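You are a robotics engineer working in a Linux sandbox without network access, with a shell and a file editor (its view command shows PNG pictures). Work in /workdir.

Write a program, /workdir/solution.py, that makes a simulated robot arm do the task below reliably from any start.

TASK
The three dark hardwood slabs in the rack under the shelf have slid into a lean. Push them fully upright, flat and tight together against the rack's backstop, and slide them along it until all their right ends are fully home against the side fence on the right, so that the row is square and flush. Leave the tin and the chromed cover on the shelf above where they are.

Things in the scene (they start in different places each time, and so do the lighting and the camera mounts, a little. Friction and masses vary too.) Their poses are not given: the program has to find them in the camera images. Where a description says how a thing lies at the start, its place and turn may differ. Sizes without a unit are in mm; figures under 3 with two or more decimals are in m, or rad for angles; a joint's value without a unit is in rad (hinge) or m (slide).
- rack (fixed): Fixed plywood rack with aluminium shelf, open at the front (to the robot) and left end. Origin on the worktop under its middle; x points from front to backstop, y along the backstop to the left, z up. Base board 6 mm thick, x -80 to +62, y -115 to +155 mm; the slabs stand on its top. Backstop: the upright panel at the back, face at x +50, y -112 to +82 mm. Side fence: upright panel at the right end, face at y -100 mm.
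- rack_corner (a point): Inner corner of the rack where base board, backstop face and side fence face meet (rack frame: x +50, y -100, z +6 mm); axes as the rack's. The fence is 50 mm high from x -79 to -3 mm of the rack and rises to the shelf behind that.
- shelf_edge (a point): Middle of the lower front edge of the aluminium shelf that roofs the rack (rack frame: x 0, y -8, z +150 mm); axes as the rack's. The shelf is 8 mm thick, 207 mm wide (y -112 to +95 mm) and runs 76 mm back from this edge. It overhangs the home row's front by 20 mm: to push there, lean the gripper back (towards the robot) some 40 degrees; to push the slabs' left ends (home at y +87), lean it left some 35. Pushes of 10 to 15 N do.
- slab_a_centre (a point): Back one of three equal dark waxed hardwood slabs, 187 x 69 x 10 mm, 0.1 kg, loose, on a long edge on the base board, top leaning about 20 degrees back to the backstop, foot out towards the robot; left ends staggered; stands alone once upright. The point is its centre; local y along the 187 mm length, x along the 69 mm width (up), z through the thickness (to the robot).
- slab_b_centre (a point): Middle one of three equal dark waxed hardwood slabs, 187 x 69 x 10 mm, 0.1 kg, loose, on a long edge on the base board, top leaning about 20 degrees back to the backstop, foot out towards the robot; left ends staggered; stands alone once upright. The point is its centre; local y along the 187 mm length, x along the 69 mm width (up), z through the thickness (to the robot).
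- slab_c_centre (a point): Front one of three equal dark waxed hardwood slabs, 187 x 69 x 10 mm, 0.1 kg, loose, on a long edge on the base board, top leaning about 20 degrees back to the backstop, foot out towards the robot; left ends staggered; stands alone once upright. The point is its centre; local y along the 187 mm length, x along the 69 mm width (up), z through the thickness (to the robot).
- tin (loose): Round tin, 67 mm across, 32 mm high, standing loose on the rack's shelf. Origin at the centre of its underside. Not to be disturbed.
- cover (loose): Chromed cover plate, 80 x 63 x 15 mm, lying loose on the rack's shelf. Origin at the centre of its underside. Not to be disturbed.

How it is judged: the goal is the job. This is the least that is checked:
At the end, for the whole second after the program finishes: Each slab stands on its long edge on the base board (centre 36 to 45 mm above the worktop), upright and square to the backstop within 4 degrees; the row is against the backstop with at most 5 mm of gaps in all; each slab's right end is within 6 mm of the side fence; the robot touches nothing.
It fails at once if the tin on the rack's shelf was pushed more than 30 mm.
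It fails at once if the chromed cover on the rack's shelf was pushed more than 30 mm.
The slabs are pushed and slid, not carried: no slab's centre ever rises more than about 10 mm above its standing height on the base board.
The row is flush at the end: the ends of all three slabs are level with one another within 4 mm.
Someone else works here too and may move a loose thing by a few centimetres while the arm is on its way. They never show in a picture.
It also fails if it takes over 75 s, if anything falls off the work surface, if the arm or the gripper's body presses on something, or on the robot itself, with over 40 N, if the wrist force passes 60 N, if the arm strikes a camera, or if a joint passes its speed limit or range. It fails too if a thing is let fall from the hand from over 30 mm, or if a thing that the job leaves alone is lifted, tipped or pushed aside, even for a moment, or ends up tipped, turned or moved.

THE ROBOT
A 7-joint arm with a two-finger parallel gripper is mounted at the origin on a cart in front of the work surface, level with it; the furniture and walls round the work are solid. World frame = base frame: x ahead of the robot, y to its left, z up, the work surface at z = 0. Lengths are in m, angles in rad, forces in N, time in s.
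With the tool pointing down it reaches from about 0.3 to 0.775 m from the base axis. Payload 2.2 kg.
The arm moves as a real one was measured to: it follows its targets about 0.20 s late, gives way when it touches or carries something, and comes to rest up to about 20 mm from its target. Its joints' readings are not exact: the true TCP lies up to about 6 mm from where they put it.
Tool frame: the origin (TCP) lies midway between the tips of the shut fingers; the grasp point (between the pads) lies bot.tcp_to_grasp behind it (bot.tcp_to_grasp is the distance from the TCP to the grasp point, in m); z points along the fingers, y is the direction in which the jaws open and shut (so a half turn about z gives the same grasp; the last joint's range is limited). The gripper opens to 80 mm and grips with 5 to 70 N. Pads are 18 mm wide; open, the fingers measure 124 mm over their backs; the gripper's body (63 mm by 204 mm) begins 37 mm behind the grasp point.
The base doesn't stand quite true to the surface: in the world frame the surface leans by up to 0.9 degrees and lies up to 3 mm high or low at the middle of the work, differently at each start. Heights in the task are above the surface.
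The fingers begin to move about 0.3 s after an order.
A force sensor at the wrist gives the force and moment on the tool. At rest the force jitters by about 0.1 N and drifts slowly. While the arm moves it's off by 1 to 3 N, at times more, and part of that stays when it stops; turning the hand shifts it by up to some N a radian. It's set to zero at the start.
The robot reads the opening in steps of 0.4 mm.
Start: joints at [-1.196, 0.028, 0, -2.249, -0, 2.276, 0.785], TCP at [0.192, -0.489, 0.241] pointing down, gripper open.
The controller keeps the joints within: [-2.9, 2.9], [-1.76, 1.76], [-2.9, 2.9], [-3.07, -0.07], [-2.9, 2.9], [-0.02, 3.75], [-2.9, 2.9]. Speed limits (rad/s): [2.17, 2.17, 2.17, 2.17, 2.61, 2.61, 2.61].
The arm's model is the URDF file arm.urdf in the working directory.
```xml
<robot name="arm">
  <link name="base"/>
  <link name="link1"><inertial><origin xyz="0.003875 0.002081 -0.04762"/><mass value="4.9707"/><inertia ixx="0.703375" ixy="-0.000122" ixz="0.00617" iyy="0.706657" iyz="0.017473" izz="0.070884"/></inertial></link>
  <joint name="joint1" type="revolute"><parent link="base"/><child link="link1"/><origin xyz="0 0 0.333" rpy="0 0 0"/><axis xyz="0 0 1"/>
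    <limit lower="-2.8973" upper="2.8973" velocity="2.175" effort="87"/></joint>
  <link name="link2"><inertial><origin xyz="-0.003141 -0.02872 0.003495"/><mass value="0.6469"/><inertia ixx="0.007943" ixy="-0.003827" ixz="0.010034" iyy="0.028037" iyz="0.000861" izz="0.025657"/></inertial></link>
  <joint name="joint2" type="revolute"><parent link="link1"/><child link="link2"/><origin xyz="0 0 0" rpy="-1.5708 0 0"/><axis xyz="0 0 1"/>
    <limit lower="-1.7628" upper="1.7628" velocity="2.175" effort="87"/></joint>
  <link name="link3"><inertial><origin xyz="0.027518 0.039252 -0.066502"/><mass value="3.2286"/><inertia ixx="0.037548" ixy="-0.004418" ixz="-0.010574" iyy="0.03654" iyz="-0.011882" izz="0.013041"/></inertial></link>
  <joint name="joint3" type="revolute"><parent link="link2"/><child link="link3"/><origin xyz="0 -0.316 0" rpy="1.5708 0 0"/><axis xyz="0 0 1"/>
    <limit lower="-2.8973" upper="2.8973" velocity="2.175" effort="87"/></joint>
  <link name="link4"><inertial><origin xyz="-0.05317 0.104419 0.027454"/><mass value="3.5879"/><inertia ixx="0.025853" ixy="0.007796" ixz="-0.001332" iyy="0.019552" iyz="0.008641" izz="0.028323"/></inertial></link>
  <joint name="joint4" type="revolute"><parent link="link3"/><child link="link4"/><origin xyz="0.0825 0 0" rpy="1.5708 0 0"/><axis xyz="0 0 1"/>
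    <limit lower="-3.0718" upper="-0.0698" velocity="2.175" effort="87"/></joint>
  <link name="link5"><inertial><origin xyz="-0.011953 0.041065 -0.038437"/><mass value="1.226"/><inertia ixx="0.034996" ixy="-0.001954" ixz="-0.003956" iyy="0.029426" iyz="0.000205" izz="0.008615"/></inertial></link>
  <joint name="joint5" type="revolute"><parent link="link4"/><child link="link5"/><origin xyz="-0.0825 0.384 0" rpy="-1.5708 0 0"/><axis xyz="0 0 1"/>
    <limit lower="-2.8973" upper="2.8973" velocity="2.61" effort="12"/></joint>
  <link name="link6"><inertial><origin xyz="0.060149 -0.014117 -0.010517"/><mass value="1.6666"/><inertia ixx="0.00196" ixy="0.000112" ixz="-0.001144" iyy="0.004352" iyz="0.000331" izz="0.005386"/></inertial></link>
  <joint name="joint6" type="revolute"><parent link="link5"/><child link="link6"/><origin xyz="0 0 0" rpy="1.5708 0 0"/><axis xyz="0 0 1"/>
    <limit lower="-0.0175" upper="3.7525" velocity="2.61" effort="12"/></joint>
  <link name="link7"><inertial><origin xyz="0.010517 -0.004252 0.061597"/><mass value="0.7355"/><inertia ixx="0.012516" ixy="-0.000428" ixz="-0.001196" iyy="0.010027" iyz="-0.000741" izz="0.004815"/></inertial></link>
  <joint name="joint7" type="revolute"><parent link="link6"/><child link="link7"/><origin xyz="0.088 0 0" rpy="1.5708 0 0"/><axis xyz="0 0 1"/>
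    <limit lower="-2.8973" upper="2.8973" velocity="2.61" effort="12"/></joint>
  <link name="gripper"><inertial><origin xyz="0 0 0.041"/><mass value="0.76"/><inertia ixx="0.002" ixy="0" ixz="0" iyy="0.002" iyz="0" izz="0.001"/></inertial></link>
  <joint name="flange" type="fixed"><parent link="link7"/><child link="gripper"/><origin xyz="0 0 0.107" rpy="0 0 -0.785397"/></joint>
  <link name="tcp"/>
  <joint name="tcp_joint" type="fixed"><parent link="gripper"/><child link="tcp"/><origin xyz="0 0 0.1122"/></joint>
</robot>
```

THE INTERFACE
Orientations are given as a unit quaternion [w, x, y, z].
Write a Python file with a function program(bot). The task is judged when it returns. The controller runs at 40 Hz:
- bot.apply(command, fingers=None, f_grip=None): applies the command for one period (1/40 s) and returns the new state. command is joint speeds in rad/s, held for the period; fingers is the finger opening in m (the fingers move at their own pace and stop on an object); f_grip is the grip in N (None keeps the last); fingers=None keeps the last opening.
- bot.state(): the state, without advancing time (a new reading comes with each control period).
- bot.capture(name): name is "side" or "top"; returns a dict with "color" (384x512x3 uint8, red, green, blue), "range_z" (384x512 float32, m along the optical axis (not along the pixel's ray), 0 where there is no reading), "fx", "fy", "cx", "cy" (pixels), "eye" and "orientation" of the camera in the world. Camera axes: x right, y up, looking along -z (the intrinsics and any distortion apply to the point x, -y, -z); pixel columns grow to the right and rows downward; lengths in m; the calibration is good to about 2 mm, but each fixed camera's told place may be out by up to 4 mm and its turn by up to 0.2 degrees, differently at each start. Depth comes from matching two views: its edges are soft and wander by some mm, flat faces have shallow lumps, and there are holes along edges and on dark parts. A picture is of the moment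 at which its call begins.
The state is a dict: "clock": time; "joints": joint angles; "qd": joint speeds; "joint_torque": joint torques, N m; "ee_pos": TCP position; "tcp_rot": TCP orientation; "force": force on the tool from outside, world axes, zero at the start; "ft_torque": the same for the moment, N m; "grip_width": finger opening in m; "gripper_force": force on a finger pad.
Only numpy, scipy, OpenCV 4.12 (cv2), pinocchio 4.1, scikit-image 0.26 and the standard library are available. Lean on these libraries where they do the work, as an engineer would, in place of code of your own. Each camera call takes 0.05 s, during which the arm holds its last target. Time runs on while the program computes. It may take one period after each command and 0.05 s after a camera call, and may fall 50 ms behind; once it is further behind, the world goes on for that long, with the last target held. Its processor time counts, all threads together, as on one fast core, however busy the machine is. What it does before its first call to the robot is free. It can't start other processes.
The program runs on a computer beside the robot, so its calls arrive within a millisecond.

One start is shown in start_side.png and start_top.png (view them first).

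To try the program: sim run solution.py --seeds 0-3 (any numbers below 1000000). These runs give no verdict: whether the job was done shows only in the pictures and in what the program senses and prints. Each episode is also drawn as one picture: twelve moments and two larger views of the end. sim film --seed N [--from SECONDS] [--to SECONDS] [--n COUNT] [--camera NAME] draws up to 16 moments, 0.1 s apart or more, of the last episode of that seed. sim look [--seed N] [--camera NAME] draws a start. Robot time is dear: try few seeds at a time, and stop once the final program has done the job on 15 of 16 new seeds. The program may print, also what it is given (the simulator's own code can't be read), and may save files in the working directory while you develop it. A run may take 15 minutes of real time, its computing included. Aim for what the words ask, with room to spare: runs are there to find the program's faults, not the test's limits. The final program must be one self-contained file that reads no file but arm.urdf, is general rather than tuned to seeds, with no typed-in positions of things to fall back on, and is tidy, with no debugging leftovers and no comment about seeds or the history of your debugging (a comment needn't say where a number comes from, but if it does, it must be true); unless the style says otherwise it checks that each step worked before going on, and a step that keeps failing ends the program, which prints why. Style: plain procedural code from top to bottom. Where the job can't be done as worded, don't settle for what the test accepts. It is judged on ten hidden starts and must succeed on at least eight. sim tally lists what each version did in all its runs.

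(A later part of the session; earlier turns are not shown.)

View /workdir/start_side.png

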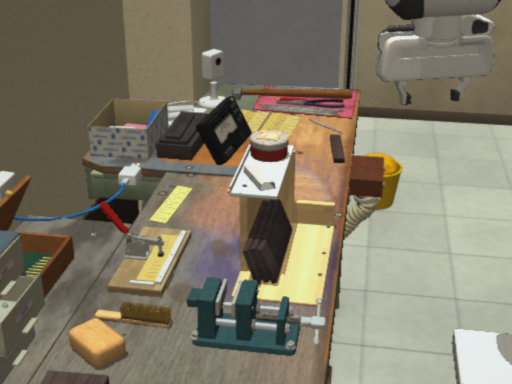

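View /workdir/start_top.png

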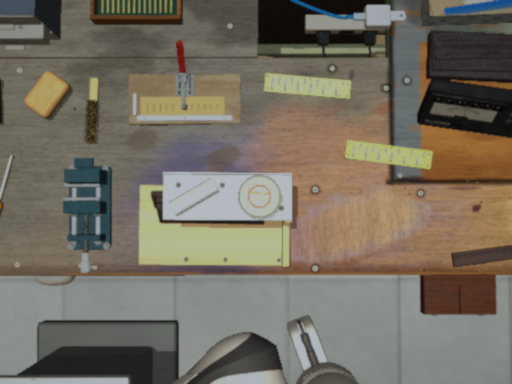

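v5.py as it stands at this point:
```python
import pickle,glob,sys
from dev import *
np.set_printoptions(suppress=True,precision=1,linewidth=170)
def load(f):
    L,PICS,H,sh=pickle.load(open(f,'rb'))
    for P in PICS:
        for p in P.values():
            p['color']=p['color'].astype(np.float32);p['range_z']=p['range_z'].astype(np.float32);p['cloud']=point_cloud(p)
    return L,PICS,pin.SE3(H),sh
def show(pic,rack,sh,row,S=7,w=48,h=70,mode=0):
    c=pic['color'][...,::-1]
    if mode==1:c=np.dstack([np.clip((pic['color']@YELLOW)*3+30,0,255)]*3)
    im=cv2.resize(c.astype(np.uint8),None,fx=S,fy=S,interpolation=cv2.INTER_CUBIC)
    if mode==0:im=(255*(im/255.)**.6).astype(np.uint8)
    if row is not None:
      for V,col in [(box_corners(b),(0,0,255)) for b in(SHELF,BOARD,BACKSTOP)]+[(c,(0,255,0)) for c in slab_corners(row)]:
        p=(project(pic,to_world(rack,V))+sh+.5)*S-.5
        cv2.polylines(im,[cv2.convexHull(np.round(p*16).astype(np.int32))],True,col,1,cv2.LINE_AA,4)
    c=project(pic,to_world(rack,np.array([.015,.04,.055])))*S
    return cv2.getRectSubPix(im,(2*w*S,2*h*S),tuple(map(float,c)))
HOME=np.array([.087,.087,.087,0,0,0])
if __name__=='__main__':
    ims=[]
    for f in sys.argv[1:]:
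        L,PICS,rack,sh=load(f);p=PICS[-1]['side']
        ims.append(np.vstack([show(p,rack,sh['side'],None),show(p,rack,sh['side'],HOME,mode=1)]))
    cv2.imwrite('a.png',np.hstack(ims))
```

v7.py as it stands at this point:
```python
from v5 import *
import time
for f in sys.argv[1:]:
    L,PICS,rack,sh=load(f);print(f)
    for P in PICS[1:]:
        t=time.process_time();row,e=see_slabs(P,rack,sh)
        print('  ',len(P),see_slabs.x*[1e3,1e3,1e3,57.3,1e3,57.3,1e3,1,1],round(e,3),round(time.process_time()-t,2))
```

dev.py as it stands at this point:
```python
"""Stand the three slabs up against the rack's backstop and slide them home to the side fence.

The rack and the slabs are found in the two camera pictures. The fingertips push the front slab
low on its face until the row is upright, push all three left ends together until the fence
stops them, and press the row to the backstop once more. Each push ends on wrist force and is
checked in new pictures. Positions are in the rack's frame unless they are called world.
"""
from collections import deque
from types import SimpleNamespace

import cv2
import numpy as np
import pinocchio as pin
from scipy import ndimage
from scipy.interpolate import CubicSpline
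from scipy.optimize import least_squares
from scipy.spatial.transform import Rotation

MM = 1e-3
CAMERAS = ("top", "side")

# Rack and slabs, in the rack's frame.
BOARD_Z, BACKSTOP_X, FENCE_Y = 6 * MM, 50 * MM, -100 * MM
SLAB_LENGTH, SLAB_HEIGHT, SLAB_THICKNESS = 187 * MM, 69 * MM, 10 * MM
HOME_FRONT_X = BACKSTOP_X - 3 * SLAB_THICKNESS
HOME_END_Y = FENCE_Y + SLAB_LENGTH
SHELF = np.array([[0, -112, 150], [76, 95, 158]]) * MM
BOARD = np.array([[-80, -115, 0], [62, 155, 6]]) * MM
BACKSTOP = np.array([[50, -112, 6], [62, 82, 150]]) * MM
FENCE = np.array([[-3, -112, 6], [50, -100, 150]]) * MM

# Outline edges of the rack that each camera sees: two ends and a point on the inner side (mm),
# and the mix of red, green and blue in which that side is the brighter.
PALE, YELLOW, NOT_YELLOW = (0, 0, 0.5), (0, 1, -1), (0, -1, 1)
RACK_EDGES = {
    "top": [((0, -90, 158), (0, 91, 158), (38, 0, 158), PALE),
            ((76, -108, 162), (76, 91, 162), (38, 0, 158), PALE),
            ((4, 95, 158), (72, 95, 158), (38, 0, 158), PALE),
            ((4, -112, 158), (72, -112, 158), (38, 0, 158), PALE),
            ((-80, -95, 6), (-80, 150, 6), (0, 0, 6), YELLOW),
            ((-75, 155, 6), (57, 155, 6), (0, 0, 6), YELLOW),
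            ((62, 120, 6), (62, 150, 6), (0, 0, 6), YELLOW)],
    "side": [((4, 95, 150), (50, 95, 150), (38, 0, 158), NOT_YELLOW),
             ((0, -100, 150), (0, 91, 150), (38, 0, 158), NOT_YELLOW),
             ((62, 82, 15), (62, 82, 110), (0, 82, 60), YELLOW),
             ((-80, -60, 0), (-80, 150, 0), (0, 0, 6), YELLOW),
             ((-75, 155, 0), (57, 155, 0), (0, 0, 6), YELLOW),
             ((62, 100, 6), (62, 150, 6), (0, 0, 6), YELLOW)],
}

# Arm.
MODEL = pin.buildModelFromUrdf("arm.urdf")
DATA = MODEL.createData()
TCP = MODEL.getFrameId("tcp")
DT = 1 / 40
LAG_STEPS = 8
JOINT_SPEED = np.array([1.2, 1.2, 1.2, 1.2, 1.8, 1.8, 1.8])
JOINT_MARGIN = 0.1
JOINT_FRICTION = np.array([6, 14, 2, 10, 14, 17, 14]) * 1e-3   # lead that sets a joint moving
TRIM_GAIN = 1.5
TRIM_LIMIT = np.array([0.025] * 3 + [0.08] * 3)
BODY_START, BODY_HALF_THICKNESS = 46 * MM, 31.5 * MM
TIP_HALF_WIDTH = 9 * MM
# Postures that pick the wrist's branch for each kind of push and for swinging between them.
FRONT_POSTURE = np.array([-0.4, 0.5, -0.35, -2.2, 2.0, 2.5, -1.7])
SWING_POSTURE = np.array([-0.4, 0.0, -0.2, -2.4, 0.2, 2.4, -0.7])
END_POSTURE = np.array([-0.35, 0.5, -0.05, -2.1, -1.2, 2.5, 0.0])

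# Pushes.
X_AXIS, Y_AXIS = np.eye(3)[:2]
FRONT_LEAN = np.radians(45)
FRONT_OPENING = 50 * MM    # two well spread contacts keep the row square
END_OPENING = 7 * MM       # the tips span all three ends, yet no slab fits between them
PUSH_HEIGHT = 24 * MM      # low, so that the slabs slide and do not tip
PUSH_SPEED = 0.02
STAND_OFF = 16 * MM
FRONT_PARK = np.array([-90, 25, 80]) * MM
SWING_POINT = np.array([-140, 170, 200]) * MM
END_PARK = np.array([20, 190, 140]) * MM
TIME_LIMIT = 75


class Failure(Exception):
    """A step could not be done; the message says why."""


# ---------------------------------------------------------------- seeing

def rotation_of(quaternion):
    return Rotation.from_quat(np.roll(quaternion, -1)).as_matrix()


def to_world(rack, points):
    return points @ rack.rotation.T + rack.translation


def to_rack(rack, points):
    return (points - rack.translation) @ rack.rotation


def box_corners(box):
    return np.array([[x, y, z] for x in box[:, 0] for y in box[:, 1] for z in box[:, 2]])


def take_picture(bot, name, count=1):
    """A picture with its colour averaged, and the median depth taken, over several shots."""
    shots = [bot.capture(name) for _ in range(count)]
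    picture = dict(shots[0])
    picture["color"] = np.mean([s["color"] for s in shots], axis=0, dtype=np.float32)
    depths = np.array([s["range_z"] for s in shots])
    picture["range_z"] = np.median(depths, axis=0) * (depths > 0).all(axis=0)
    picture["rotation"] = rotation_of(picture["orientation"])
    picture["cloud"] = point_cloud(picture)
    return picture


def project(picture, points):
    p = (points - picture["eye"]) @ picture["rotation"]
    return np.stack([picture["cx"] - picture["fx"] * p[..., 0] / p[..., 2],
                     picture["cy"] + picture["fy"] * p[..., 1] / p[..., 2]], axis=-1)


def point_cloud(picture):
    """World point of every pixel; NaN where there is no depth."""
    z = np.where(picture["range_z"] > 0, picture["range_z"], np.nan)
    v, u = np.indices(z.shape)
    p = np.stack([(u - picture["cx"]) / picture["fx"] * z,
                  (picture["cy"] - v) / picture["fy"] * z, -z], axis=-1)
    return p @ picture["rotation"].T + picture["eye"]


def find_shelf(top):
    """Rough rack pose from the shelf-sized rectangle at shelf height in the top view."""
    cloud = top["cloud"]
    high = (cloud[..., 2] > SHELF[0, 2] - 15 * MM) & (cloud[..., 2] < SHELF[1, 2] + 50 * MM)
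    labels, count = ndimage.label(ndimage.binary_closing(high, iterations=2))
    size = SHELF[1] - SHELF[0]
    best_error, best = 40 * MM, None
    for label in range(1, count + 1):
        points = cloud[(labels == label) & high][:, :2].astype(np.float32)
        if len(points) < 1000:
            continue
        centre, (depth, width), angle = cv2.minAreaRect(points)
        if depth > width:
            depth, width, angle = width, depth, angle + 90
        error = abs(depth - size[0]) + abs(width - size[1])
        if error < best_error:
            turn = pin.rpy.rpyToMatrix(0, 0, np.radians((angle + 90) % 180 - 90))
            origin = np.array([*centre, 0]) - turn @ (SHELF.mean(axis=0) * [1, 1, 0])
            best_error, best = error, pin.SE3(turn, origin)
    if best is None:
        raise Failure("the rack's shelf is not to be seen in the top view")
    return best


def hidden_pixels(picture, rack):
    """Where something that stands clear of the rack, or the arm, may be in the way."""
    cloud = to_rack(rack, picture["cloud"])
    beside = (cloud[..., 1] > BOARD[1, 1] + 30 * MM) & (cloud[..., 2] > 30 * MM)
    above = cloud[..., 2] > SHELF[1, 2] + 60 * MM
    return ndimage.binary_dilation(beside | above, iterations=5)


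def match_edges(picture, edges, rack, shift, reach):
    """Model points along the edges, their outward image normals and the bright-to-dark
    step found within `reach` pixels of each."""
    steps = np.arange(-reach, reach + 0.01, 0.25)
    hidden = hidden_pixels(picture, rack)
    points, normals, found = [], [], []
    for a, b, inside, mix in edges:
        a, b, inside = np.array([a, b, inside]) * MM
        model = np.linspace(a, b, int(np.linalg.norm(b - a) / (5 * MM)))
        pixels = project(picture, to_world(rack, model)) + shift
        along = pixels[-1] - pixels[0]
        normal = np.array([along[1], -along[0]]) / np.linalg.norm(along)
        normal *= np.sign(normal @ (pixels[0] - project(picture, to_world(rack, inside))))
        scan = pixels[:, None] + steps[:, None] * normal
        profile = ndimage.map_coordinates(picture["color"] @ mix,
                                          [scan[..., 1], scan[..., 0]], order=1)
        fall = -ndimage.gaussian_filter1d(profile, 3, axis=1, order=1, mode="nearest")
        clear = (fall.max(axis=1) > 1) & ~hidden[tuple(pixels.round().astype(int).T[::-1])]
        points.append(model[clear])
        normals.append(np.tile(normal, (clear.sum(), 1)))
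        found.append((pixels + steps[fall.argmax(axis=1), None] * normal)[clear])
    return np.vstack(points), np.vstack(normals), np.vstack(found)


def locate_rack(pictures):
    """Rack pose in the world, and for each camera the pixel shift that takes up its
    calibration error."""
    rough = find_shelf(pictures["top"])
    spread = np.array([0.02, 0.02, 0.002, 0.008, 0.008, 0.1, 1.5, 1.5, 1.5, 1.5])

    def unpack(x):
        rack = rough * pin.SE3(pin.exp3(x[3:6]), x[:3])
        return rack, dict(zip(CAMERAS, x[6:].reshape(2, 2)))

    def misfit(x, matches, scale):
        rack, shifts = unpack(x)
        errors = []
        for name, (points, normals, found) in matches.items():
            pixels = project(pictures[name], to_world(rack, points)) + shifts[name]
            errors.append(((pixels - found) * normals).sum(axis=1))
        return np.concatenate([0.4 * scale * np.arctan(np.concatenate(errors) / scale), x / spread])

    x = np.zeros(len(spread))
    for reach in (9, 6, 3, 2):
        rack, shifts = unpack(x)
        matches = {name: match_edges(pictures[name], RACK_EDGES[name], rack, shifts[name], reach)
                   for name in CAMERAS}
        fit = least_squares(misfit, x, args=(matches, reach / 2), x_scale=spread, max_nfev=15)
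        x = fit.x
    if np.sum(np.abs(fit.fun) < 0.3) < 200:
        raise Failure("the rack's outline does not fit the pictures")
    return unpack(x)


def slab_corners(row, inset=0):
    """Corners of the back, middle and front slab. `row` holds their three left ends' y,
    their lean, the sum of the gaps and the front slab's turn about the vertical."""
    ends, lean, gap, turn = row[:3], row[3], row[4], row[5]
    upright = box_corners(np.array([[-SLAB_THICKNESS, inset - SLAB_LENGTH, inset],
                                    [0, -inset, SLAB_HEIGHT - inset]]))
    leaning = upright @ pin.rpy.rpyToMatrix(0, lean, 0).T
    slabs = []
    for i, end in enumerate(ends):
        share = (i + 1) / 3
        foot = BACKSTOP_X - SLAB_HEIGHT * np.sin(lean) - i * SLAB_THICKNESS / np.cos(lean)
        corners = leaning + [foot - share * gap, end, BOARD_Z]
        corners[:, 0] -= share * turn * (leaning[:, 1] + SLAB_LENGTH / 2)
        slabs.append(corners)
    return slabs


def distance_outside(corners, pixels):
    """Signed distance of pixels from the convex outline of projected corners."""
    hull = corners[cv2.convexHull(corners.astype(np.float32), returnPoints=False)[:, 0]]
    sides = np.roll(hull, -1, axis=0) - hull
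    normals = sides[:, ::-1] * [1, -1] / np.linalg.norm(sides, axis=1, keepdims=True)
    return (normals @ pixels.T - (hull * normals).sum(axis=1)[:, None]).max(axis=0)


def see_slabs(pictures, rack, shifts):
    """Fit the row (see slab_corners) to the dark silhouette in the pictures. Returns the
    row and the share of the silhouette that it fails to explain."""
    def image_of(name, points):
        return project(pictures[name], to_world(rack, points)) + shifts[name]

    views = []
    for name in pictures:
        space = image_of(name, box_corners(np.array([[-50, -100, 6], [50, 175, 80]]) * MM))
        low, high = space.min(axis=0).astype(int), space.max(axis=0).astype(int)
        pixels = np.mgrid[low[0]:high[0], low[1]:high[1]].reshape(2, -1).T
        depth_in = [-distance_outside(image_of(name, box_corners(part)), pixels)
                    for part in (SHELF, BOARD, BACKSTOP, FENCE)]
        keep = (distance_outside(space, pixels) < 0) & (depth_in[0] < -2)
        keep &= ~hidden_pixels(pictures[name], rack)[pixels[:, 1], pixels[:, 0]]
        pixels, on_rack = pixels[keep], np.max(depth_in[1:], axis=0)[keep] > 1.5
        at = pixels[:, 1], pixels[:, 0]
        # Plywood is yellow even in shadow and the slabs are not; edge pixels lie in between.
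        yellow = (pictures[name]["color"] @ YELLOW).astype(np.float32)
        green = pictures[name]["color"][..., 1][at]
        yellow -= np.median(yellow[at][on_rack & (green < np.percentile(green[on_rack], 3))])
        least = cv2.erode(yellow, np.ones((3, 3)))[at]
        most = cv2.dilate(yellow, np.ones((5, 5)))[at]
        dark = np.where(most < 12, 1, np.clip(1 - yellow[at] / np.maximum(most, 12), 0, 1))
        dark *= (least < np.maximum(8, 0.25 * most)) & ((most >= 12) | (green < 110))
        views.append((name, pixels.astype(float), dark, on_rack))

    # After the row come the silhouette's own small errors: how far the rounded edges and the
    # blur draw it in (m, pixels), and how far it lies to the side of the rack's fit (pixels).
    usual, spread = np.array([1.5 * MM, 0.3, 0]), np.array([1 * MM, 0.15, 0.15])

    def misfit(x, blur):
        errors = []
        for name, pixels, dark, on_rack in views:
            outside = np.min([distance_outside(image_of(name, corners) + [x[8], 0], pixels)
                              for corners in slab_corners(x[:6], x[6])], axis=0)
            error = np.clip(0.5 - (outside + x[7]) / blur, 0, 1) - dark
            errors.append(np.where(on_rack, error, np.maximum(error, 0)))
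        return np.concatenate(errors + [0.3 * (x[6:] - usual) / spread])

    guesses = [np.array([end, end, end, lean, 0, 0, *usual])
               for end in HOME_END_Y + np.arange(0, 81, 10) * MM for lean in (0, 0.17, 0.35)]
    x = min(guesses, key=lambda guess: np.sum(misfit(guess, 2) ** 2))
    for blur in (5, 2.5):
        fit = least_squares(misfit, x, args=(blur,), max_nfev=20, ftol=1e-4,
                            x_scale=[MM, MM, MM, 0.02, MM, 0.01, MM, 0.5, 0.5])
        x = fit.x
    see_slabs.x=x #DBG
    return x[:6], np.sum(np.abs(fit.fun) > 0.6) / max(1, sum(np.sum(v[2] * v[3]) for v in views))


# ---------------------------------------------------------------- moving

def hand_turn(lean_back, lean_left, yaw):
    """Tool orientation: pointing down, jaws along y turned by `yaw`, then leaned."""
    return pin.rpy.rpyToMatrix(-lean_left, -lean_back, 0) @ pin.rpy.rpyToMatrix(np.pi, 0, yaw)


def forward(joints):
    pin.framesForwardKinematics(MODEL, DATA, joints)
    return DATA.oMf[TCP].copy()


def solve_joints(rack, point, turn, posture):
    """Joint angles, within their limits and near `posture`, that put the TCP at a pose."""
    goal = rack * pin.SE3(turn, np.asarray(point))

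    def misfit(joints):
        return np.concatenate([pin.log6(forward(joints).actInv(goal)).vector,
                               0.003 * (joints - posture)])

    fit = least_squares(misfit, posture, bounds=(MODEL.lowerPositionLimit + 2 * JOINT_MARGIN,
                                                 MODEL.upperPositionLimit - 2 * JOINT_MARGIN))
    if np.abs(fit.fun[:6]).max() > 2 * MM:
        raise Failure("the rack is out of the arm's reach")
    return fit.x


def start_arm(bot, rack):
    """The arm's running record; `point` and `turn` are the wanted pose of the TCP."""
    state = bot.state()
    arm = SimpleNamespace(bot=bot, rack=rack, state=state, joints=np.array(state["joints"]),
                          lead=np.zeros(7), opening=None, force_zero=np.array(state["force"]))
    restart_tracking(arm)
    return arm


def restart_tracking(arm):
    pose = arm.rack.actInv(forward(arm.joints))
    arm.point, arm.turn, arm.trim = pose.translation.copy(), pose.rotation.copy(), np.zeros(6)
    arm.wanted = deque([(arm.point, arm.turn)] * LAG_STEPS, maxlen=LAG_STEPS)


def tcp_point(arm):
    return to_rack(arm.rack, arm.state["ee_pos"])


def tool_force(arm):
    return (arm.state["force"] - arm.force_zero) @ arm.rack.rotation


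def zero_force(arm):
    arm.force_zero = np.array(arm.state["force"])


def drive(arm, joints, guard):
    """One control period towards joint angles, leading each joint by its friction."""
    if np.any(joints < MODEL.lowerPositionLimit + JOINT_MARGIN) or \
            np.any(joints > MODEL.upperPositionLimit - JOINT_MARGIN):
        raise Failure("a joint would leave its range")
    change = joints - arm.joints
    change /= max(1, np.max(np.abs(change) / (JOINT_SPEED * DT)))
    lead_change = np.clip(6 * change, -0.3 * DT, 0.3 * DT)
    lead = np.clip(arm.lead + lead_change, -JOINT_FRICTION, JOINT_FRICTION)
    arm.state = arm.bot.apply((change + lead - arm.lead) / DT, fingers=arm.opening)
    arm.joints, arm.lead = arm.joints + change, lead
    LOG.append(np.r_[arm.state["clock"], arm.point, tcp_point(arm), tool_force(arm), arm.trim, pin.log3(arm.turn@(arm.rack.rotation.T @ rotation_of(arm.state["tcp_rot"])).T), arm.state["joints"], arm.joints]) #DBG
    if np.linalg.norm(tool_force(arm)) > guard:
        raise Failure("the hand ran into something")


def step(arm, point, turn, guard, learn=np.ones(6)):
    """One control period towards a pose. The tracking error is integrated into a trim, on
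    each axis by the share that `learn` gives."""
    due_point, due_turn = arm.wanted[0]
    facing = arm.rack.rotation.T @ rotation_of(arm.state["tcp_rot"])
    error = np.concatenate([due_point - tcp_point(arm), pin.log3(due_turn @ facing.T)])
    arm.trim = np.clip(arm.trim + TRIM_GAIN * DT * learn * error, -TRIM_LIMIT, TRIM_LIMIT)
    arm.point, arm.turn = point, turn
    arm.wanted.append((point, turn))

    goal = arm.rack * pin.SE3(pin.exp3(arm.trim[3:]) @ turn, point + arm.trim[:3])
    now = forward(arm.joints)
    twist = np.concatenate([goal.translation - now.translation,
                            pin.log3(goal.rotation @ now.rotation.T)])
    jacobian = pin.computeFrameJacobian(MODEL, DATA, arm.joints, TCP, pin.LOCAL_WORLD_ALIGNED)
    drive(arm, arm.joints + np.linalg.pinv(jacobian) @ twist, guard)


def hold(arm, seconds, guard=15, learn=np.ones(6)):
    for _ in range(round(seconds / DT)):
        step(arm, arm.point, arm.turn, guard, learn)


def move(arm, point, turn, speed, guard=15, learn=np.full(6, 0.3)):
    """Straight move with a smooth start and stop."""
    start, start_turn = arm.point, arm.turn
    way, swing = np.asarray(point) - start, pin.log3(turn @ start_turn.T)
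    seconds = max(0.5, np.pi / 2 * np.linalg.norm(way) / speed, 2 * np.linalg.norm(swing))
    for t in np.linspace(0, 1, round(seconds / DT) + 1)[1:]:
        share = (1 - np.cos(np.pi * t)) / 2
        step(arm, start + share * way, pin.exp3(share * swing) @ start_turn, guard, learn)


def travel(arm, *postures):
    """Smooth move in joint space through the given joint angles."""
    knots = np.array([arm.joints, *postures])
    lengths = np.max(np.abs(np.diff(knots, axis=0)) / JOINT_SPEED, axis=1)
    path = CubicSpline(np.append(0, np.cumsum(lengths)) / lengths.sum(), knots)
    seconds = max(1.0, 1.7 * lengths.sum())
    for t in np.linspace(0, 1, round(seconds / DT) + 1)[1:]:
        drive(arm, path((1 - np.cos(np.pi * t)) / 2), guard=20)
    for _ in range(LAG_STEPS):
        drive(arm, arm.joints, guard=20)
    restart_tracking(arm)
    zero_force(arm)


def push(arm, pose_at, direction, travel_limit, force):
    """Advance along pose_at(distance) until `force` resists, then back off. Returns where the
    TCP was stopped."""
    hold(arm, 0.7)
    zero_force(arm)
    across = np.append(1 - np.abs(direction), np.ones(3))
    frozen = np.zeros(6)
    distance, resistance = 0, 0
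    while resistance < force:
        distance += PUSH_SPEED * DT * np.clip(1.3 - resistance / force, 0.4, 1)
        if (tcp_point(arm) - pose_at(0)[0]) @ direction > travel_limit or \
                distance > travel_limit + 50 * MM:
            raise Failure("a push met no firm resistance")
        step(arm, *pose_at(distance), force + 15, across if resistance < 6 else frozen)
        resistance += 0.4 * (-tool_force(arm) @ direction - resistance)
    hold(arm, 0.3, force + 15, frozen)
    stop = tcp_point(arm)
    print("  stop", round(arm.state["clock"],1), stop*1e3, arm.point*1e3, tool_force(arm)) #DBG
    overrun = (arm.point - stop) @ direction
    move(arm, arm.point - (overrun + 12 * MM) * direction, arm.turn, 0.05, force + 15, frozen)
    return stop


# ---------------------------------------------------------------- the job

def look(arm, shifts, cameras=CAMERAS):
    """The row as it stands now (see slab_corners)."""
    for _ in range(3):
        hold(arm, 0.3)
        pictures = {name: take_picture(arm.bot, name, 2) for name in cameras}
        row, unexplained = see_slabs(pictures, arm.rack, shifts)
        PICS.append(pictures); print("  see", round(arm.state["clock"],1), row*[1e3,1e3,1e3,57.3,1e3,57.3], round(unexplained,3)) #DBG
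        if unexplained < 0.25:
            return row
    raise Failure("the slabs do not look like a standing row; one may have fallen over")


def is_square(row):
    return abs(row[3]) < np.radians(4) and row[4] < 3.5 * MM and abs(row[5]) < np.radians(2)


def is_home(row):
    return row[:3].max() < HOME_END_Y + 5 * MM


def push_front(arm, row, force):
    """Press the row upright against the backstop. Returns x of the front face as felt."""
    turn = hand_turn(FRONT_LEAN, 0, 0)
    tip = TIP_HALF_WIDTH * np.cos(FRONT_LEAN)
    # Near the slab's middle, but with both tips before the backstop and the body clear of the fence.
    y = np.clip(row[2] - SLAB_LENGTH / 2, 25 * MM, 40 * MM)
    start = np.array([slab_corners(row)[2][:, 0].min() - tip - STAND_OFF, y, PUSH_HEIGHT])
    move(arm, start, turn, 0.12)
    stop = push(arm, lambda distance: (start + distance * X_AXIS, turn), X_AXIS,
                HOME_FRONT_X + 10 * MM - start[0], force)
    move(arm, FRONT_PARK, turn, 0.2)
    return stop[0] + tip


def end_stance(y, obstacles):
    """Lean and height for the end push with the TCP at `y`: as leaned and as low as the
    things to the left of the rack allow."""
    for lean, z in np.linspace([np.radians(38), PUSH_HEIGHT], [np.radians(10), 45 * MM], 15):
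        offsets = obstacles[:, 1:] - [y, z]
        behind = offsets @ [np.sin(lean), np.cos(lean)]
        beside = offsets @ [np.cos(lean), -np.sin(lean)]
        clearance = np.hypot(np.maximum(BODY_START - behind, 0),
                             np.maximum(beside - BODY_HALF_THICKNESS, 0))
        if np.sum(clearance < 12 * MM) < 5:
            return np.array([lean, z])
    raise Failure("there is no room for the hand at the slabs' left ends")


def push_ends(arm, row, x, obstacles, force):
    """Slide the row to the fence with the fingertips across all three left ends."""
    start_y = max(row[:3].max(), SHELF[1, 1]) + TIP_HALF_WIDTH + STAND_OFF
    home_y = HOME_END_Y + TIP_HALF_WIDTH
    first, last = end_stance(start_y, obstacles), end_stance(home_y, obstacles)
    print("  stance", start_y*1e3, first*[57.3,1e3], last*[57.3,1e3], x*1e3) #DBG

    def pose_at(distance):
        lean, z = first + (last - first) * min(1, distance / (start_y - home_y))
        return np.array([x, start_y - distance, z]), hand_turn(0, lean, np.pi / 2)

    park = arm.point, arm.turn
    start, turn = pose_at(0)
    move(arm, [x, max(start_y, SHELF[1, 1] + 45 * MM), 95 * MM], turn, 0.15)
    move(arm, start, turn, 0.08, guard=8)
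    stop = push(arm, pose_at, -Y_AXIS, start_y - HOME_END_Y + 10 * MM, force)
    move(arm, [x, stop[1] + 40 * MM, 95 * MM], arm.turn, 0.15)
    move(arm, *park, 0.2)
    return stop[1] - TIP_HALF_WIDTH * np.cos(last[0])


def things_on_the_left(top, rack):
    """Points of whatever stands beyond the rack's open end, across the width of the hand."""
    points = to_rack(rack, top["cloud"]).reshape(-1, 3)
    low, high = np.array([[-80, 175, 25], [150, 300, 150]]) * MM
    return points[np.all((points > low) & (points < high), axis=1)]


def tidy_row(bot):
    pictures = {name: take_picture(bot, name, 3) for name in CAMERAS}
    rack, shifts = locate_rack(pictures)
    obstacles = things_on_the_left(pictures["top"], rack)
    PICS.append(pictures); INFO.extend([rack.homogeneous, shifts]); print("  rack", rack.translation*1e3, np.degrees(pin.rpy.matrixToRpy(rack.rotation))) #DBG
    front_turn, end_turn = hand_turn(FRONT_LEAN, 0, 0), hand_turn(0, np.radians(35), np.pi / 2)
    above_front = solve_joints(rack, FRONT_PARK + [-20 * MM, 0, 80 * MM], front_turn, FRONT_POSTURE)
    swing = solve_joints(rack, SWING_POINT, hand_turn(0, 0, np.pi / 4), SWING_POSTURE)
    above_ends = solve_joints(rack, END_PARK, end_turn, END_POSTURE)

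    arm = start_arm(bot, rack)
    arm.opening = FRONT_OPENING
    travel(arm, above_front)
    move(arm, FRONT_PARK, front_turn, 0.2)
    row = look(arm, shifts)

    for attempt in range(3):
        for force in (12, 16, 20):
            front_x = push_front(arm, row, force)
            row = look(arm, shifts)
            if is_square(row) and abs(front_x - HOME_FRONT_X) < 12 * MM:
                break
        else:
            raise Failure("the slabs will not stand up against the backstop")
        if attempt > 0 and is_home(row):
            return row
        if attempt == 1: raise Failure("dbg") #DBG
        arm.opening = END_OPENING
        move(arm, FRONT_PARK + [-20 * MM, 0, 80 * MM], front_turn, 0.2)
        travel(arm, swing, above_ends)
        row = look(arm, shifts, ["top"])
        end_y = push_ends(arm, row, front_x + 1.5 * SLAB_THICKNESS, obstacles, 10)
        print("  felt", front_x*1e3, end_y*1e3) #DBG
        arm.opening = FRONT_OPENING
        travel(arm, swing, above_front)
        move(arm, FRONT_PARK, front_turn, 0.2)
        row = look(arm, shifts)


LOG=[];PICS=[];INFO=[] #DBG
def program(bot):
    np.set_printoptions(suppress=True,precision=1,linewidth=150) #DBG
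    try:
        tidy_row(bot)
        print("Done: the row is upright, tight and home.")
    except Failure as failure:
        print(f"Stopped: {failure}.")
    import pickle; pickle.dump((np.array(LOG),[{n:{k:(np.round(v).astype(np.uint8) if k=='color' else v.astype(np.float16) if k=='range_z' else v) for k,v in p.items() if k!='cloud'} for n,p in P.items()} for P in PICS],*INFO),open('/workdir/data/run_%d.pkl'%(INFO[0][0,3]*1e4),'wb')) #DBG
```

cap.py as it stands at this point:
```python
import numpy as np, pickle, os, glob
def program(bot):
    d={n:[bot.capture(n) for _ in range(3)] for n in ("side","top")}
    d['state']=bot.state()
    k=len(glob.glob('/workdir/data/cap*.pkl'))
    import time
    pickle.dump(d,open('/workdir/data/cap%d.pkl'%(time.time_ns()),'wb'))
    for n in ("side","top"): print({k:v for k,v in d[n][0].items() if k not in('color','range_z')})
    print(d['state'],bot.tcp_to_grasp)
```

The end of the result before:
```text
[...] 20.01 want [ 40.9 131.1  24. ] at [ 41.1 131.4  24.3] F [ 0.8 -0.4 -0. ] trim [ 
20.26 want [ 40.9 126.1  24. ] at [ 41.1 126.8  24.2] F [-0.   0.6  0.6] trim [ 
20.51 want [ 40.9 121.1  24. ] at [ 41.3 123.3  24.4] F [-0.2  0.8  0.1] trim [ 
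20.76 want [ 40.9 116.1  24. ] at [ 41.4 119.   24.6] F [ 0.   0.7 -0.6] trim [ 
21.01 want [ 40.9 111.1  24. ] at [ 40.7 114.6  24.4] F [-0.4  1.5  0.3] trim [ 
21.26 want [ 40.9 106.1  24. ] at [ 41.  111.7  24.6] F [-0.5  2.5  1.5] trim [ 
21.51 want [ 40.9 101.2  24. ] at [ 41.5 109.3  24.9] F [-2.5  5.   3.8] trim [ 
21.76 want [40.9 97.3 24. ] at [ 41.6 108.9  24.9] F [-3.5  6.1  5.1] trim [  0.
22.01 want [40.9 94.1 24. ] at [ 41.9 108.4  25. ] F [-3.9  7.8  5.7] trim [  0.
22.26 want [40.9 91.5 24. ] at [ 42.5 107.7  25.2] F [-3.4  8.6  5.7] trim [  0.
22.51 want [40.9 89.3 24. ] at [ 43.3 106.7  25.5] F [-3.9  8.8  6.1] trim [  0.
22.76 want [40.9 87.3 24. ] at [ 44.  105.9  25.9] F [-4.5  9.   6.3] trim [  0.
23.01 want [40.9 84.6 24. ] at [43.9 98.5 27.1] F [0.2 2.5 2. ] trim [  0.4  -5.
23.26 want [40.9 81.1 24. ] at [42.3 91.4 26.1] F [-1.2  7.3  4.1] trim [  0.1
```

```bash
cd /workdir; cat > v8.py <<'E'
from v5 import *
L,P,rack,sh=load('data/run_5161.pkl')
for n in CAMERAS:
    C=to_rack(rack,P[0][n]['cloud']).reshape(-1,3)*1e3;C=C[np.isfinite(C[:,0])]
    print(n,'rows x 70..190, cols y 90..250')
    print(np.array([[np.max(C[(abs(C[:,0]-x)<5)&(abs(C[:,1]-y)<5),2],initial=0) for y in range(90,251,10)] for x in range(70,191,10)]).astype(int))
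ims=[]
for n in CAMERAS:
    p=P[0][n];S=5;im=cv2.resize(p['color'][...,::-1].astype(np.uint8),None,fx=S,fy=S,interpolation=cv2.INTER_CUBIC)
    T=pin.SE3(hand_turn(0,np.radians(38),np.pi/2),np.array([.041,.109,.024]))
    V=to_world(T,box_corners(np.array([[-31.5,-102,-112],[31.5,102,-46]])*MM));q=(project(p,to_world(rack,V))+sh[n]+.5)*S
    for i in range(8):
        for b in(1,2,4):cv2.line(im,tuple(q[i].astype(int)),tuple(q[i|b].astype(int)),(0,255,0),1)
    ims.append(cv2.getRectSubPix(im,(950,950),tuple(map(float,q.mean(0)))))
cv2.imwrite('a.png',np.hstack(ims))
E
python v8.py; sim film --seed 4 --from 20.5 --to 23.5 --n 4
```

View /workdir/a.png

```text
top rows x 70..190, cols y 90..250
[[149   0  52  33  26  26  23  20  15  15  19  16  19  18  12   4   0]
 [  0   0  49  38  32  32  26  20  16  14  13  18  15  17  15   5   0]
 [  0   0  47  32  29  35  28  19  19  15  15  14  13  16  14   6   0]
 [ 25  36  37  28  31  36  29  18  16  14  12  12  13  17  14   9   4]
 [ 19  21  24  24  32  40  29  16  14  16  14  16  13  13  15   7   3]
 [ 17  17  20  22  38  42  39  17  12  15  17  17  15  17  13   9   4]
 [ 16  18  18  22  37  44  39  20  12  16  16  16  14  17  14   7   1]
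 [ 15  20  19  19  41  50  46  19   8   7  11  13  10  11  11   7   1]
 [ 16  19  17  16  20  48  50  24   4   4   5   5   6   6   3   3   2]
 [ 11  11  11   8   4  46  54  28   6   3   6   4   3   1   4   1   0]
 [  3   2   2   3   2  29  59  22  13   4   2   4   3   3   0   2   0]
 [  1   0   0   1   2   6  28  54  24   7   2   0   0   1   1   0   0]
 [  0   0   0   0   0   1  24   0  30  17   1   0   3   0   0   0   0]]
side rows x 70..190, cols y 90..250
[[162  18  16  16  16  18  18  22  23  24  26  26  25  23  24  19   8]
 [ 20  20  17  17  19  19  20  21  22  23  21  22  20  22  21  19   9]
 [ 18  17  20  30  34  40  20  21  21  20  19  18  19  19  20  21  12]
 [ 21  25  29  34  37  38  21  20  20  18  16  15  16  17  19  19  15]
 [ 24  26  30  32  37  40  42  43  16  13  12  15  15  16  18  18  13]
 [ 22  25  29  33  37  42  45  45  14  12  13  15  16  17  18  18  15]
 [ 21  24   0  33  40  45  49  51  21  16  15  16  17  16  15  16  12]
 [ 22  24   0  37  44  51  51  47  23  16  17  15  15  12  13  10   8]
 [ 21  23   0  40  47  53  50  23  17  15   8   9   8   8   7   6   5]
 [ 17   0   0  44  53  54  13  13  10   9   6   7   6   5   6   7   4]
 [  0   0   0  18  50   9   8   6   6   5   6   6   7   6   6   4   5]
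 [  0   0  17  12   6   6   7   6   7   8   6   6   6   6   5   5   4]
 [  0  14   7   8  10   8   8   7   6   7   5   4   6   6   4   5   4]]
picture: /workdir/pics/part_1_4.png
```

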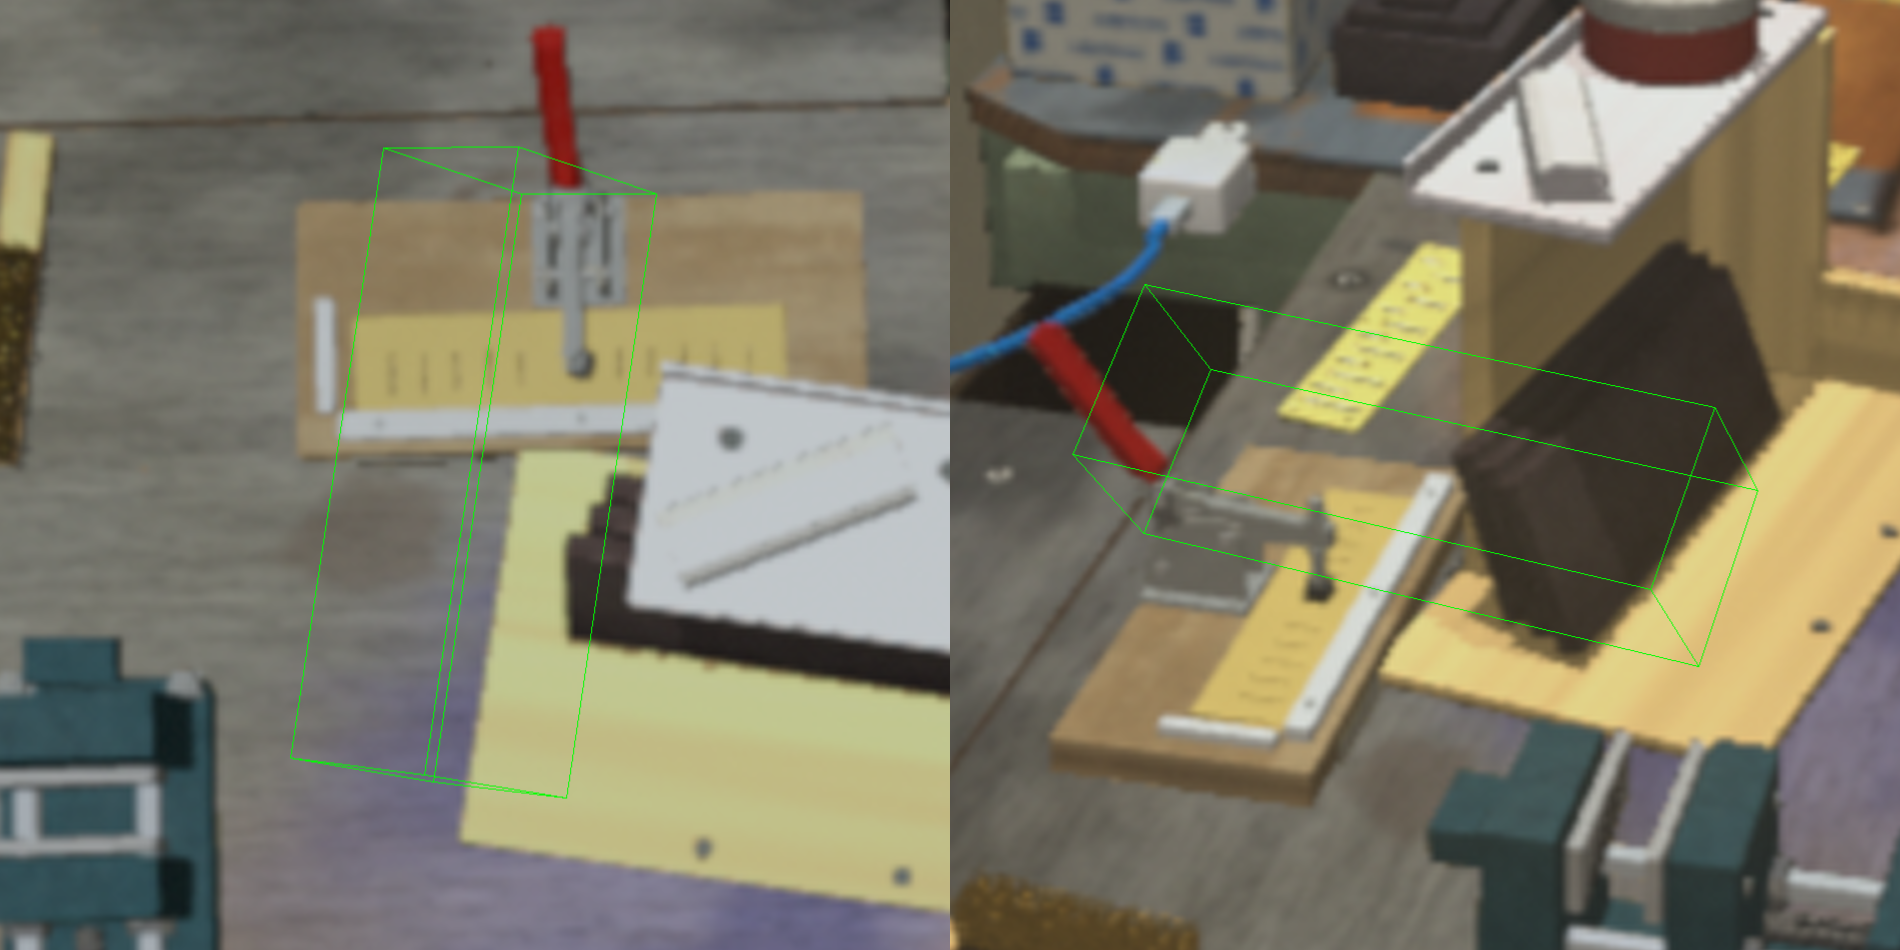

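```bash
cd /workdir; python - <<'E'
s=open('dev.py').read()
s=s.replace("from collections import deque\n","from collections import deque\nfrom itertools import product\n")
s=s.replace("inset - SLAB_LENGTH, inset],","inset - SLAB_LENGTH, 0],").replace("[0, -inset, SLAB_HEIGHT - inset]","[0, -inset, SLAB_HEIGHT - 1.5 * inset]")
s=s.replace("[[-50, -100, 6], [50, 175, 80]]","[[-35, -100, 6], [50, 175, 80]]")
s=s.replace('''BODY_START, BODY_HALF_THICKNESS = 46 * MM, 31.5 * MM
TIP_HALF_WIDTH = 9 * MM
''','''GRIPPER_BODY = np.array([[-31.5, -102, -112], [31.5, 102, -46]]) * MM   # in the tool's frame
WRIST = np.array([[-48, -48, -220], [48, 48, -112]]) * MM
TIP_HALF_WIDTH = 8 * MM
''')
s=s.replace('''END_OPENING = 7 * MM       # the tips span all three ends, yet no slab fits between them
''','')
s=s.replace("FRONT_PARK = np.array([-90, 25, 80]) * MM\n","FRONT_PARK = np.array([-95, 25, 85]) * MM\nABOVE_FRONT = np.array([-110, 25, 160]) * MM\n")
s=s.replace("TRIM_GAIN = 1.5","TRIM_GAIN = 2.0")
a=s.index('def push(arm');b=s.index('# ---------------------------------------------------------------- the job')
s=s[:a]+'''def push(arm, pose_at, direction, start, limit, force, give_axis=np.zeros(3)):
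    """Advance along pose_at(s), where s is the TCP's place along `direction`, from `start`
    until `force` stops it, then back off. Once stopped, the hand gives way along `give_axis`
    so as not to load the slabs sideways. Returns the s at which it was stopped."""
    hold(arm, 0.5)
    zero_force(arm)
    across, frozen = np.append(1 - np.abs(direction), np.ones(3)), np.zeros(6)
    recent = deque([tcp_point(arm) @ direction], maxlen=6)
    s, resistance, give, pressed = start, 0, 0, 0
    while pressed < 0.25:
        if recent[-1] > limit or s > limit + 50 * MM:
            raise Failure("a push met no firm resistance")
        stalled = resistance > 3 and recent[-1] - recent[0] < 0.8 * MM
        if stalled:
            sideways = tool_force(arm) @ give_axis
            give += SIDEWAYS_GIVE * DT * (sideways - np.clip(sideways, -0.7, 0.7))
            give = np.clip(give, -10 * MM, 10 * MM)
        if resistance < force:
            s += PUSH_SPEED * DT * np.clip(1.6 - resistance / force, 0, 1)
        if stalled and resistance > 0.9 * force:
            pressed += DT
        point, turn = pose_at(s)
        step(arm, point + give * give_axis, turn, force + 15, frozen if stalled else across)
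        resistance += 0.4 * (-tool_force(arm) @ direction - resistance)
        recent.append(tcp_point(arm) @ direction)
    stop = recent[-1]
    print("  stop", round(arm.state["clock"],1), tcp_point(arm)*1e3, arm.point*1e3, tool_force(arm), round(give*1e3,1)) #DBG
    point, turn = pose_at(stop - STAND_OFF)
    move(arm, point, turn, 0.06, force + 15, frozen)
    hold(arm, 0.25, force + 15, frozen)
    return stop


'''+s[b:]
s=s.replace("STAND_OFF = 16 * MM\n","SIDEWAYS_GIVE = 4 * MM     # per second and newton\nSTAND_OFF = 16 * MM\n")
a=s.index('def is_square');b=s.index('LOG=[]')
s=s[:a]+'''def is_square(row):
    return abs(row[3]) < np.radians(3) and row[4] < 3.5 * MM and abs(row[5]) < np.radians(2.5)


def is_home(row):
    return row[:3].max() < HOME_END_Y + 8 * MM and np.ptp(row[:3]) < 4.5 * MM


def require_time(arm, seconds, why):
    if arm.state["clock"] + seconds > TIME_LIMIT:
        raise Failure(why + ", and there is no time for another try")


def square_up(arm, shifts, row):
    """Press the row upright against the backstop, harder each time it is seen not to be.
    Returns the row and the x of its front face as the fingers felt it."""
    turn = hand_turn(FRONT_LEAN, 0, 0)
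    tip = TIP_HALF_WIDTH * np.cos(FRONT_LEAN)
    for force in (12, 16, 20):
        require_time(arm, 9, "the row is not tight against the backstop")
        # Near the slab's middle, with both tips before the backstop and the body off the fence.
        y = np.clip(row[2] - SLAB_LENGTH / 2, 25 * MM, 40 * MM)
        start = slab_corners(row)[2][:, 0].min() - tip - STAND_OFF

        def pose_at(x):
            return np.array([x, y, PUSH_HEIGHT]), turn

        move(arm, *pose_at(start), 0.12)
        front_x = push(arm, pose_at, X_AXIS, start, HOME_FRONT_X + 15 * MM, force) + tip
        move(arm, FRONT_PARK, turn, 0.2)
        row = look(arm, shifts)
        if is_square(row) and abs(front_x - HOME_FRONT_X) < 15 * MM:
            return row, front_x
    raise Failure("the slabs will not stand up against the backstop")


def find_obstacles(pictures, rack):
    """Points that the hand must miss at the rack's left end: what the cameras see standing
    beside and behind the rack, the backstop's end, and the shelf's end with its load."""
    cloud = to_rack(rack, np.vstack([p["cloud"].reshape(-1, 3) for p in pictures.values()]))
    low, high = np.array([[-100, 90, 20], [170, 300, 140]]) * MM
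    cloud = cloud[np.all((cloud > low) & (cloud < high), axis=1)]
    cloud = cloud[(cloud[:, 0] > SHELF[1, 0] + 15 * MM) | (cloud[:, 1] > BOARD[1, 1] + 20 * MM)]
    cells, counts = np.unique(np.round(cloud / (5 * MM)), axis=0, return_counts=True)
    backstop_end = np.linspace([50, 82, 6], [50, 82, 150], 30) * MM
    shelf_end = np.linspace([35, 95, 150], [35, 95, 175], 6) * MM
    return np.vstack([cells[counts > 1] * 5 * MM, backstop_end, shelf_end])


def clearance(point, turn, obstacles):
    """Least distance of the gripper's body and the wrist from the obstacles, from the top
    of the slabs under the fingertips and from the base board; negative if they overlap."""
    slab_top = [point[0], point[1] - TIP_HALF_WIDTH, BOARD_Z + SLAB_HEIGHT]
    slab_tops = slab_top + np.outer([-1.5, 1.5], X_AXIS) * SLAB_THICKNESS
    local = (np.vstack([obstacles, slab_tops]) - point) @ turn
    least = (box_corners(GRIPPER_BODY) @ turn.T + point)[:, 2].min() - BOARD_Z
    for low, high in (GRIPPER_BODY, WRIST):
        beyond = np.maximum(low - local, local - high)
        distance = np.linalg.norm(np.maximum(beyond, 0), axis=1) + np.minimum(beyond.max(axis=1), 0)
        least = min(least, distance.min())
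    return least


def plan_slide(x, start_y, obstacles):
    """Hand pose as a function of -y for the slide to the fence: as low and as straight as the
    things around allow. The lean may change on the way and the far end may be tipped up."""
    home_y = HOME_END_Y + TIP_HALF_WIDTH

    def pose(y, z, first_lean, last_lean, tip_up):
        lean = np.interp(y, [home_y, start_y], [last_lean, first_lean])
        return np.array([x, y, z]), hand_turn(tip_up, lean, np.pi / 2)

    def room(stance):
        return min(clearance(*pose(y, *stance), obstacles) for y in np.linspace(start_y, home_y, 5))

    def awkwardness(stance):
        z, first_lean, last_lean, tip_up = stance
        return 0.3 * (z - PUSH_HEIGHT) + (10 * tip_up + 5 * abs(last_lean - first_lean)) * MM

    stances = product(PUSH_HEIGHT + np.arange(0, 29, 4) * MM, np.radians([37, 32, 26, 20, 14]),
                      np.radians([37, 32]), np.radians([0, 5, 10, 15]))
    best = max(stances, key=lambda stance: min(room(stance), 12 * MM) - awkwardness(stance))
    print("  stance", round(start_y*1e3), np.array(best)*[1e3,57.3,57.3,57.3], round(room(best)*1e3,1), len(obstacles)) #DBG
    if room(best) < -3 * MM:
        raise Failure("there is no room for the hand at the slabs' left ends")
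    return lambda s: pose(-s, *best)


def slide_home(arm, row, middle_x, obstacles):
    """Slide the row to the fence with the shut fingertips across all three left ends, then
    seat the front and the back slab singly. Returns whether all three stopped level at home."""
    start_y = max(row[:3].max(), SHELF[1, 1]) + TIP_HALF_WIDTH + STAND_OFF
    pose_at = plan_slide(middle_x, start_y, obstacles)
    limit = -(HOME_END_Y - 12 * MM)
    park = arm.point, arm.turn
    start, turn = pose_at(-start_y)
    move(arm, [middle_x, max(start_y, SHELF[1, 1] + 45 * MM), 100 * MM], turn, 0.15)
    move(arm, start, turn, 0.08, guard=8)
    stops = [push(arm, pose_at, -Y_AXIS, -start_y, limit, 9, X_AXIS)]

    for offset in (-SLAB_THICKNESS, SLAB_THICKNESS):
        def pose_beside(s):
            point, turn = pose_at(s)
            return point + offset * X_AXIS, turn

        move(arm, *pose_beside(stops[0] - STAND_OFF), 0.06, guard=8, learn=np.ones(6))
        stops.append(push(arm, pose_beside, -Y_AXIS, stops[0] - STAND_OFF, limit, 5, X_AXIS))

    move(arm, [middle_x, arm.point[1] + 30 * MM, 100 * MM], arm.turn, 0.15)
    move(arm, *park, 0.2)
    ends = -np.array(stops) - TIP_HALF_WIDTH
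    print("  felt", ends*1e3) #DBG
    return np.ptp(ends) < 3 * MM and ends.max() < HOME_END_Y + 12 * MM


def tidy_row(bot):
    pictures = {name: take_picture(bot, name, 3) for name in CAMERAS}
    rack, shifts = locate_rack(pictures)
    obstacles = find_obstacles(pictures, rack)
    PICS.append(pictures); INFO.extend([rack.homogeneous, shifts]); print("  rack", rack.translation*1e3, np.degrees(pin.rpy.matrixToRpy(rack.rotation))) #DBG
    front_turn, end_turn = hand_turn(FRONT_LEAN, 0, 0), hand_turn(0, np.radians(35), np.pi / 2)
    above_front = solve_joints(rack, ABOVE_FRONT, front_turn, FRONT_POSTURE)
    swing = solve_joints(rack, SWING_POINT, hand_turn(0, 0, np.pi / 4), SWING_POSTURE)
    above_ends = solve_joints(rack, END_PARK, end_turn, END_POSTURE)

    arm = start_arm(bot, rack)
    arm.opening = FRONT_OPENING
    travel(arm, above_front)
    move(arm, FRONT_PARK, front_turn, 0.2)
    row, front_x = square_up(arm, shifts, look(arm, shifts))

    for _ in range(2):
        arm.opening = 0.0
        move(arm, ABOVE_FRONT, front_turn, 0.2)
        travel(arm, swing, above_ends)
        if arm.state["grip_width"] > 2 * MM:
            raise Failure("the fingers did not shut")
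        row = look(arm, shifts, ["top"])
        felt_home = slide_home(arm, row, front_x + 1.5 * SLAB_THICKNESS, obstacles)
        arm.opening = FRONT_OPENING
        travel(arm, swing, above_front)
        move(arm, FRONT_PARK, front_turn, 0.2)
        row = look(arm, shifts)
        if (felt_home and is_home(row)) or arm.state["clock"] + 33 > TIME_LIMIT:
            break

    row, _ = square_up(arm, shifts, row)
    if not (felt_home and is_home(row)):
        raise Failure("the row stands square, but its ends are not all flush at the fence")


'''+s[b:]
open('dev.py','w').write(s)
E
cat > v9.py <<'E'
from v5 import *
import time
class B:
    def __init__(s,d):s.d=d;s.i=0
    def capture(s,n):s.i+=1;return s.d[n][s.i%3]
for f in sorted(glob.glob('data/cap*.pkl')):
    b=B(pickle.load(open(f,'rb')));P={n:take_picture(b,n,3) for n in CAMERAS}
    rack,sh=locate_rack(P);row,e=see_slabs(P,rack,sh);print(rack.translation*1e3)
    for Q in(P,{'top':P['top']},{'side':P['side']}):
        t=time.process_time()
        try:plan_slide(.037,row[:3].max()+.024,find_obstacles(Q,rack))
        except Failure as e:print(e)
    print(time.process_time()-t)
E
export OPENBLAS_NUM_THREADS=1; python v9.py; python v7.py data/run_*
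```

```text
[ 446.6 -390.    -1.2]
  stance 147 [24. 37. 37.  0.] 11.5 598
  stance 147 [24. 37. 37.  0.] 11.5 406
  stance 147 [24. 37. 37.  0.] 11.5 280
0.1572524169999998
[ 460.2 -375.6   -0.4]
  stance 157 [28. 37. 37.  0.] 11.0 1397
  stance 157 [28. 37. 37.  0.] 11.0 1153
  stance 157 [24. 37. 37.  0.] 11.5 362
0.19395640400000014
[ 441.4 -393.8    1.4]
  stance 153 [24. 37. 37.  0.] 11.5 932
  stance 153 [24. 37. 37.  0.] 11.5 712
  stance 153 [24. 37. 37.  0.] 11.5 341
0.1795113129999999
[ 453.5 -353.9   -0.2]
  stance 147 [28. 32. 32.  0.] 10.4 1432
  stance 147 [28. 32. 32.  0.] 10.4 837
  stance 147 [28. 32. 32.  0.] 10.4 801
0.28615900900000035
[ 516.2 -378.7    0.6]
  stance 153 [36. 37. 37.  5.] 12.1 866
  stance 153 [24. 37. 37. 10.] 10.9 466
  stance 153 [36. 37. 37.  5.] 12.1 488
0.27339022700000015
[ 486.5 -344.5    0.5]
  stance 159 [36. 20. 37.  0.] 11.2 1263
  stance 159 [36. 20. 37.  0.] 12.1 579
  stance 159 [36. 20. 37.  0.] 11.2 806
0.2977169530000001
data/run_4534.pkl
   2 [118.6 108.  122.6  19.2   1.7  -0.3   1.9   0.1  -0.2] 0.003 0.14
   2 [118.6 110.9 122.   -0.3   0.1  -0.4   1.6   0.5  -0.2] 0.001 0.13
   1 [119.  111.2 121.9   0.3  -4.1   2.4   1.5   0.4   0. ] 0.0 0.07
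   2 [86.4 85.  85.7 -0.2  1.2 -1.9  3.   0.3  0.1] 0.002 0.13
   2 [85.9 84.7 84.9 -0.1  0.  -1.1  3.   0.2  0. ] 0.004 0.17
data/run_4865.pkl
   2 [119.4 134.9 134.2  20.7   0.1  -0.4   2.1   0.1   0.1] 0.001 0.14
   2 [118.5 135.  133.3   0.2  -0.2  -0.4   2.2   0.5  -0.2] 0.0 0.18
   1 [118.5 134.4 132.2  -0.2   1.   -0.8   1.7   0.3  -0. ] 0.0 0.1
   2 [96.1 86.7 89.  -0.1  3.6 -3.3  3.7  0.2  0.1] 0.048 0.3
   2 [94.  87.2 87.   0.1 -0.8 -0.7  3.3  0.2 -0.1] 0.056 0.27
data/run_5161.pkl
   2 [118.9 122.5 128.9  20.3   0.3  -0.4   3.   -0.3   0.2] 0.001 0.16
   2 [118.1 122.3 126.8  -0.3   0.1  -0.3   2.6   0.3   0.2] 0.0 0.15
   1 [117.2 121.3 125.6   0.2  -1.7   0.8   2.    0.4  -0. ] 0.0 0.07
   2 [86.7 89.5 89.6  0.1  1.3  0.1  2.4  0.6  0.4] 0.075 0.14
   2 [87.4 88.9 89.6  0.3 -0.3 -0.9  2.4  0.4  0.2] 0.076 0.17
   2 [87.5 89.  89.1  0.4 -0.4 -0.8  2.4  0.4  0.2] 0.075 0.19
   2 [87.4 88.6 89.6  0.3 -0.3 -0.9  2.3  0.5  0.2] 0.05 0.17
```

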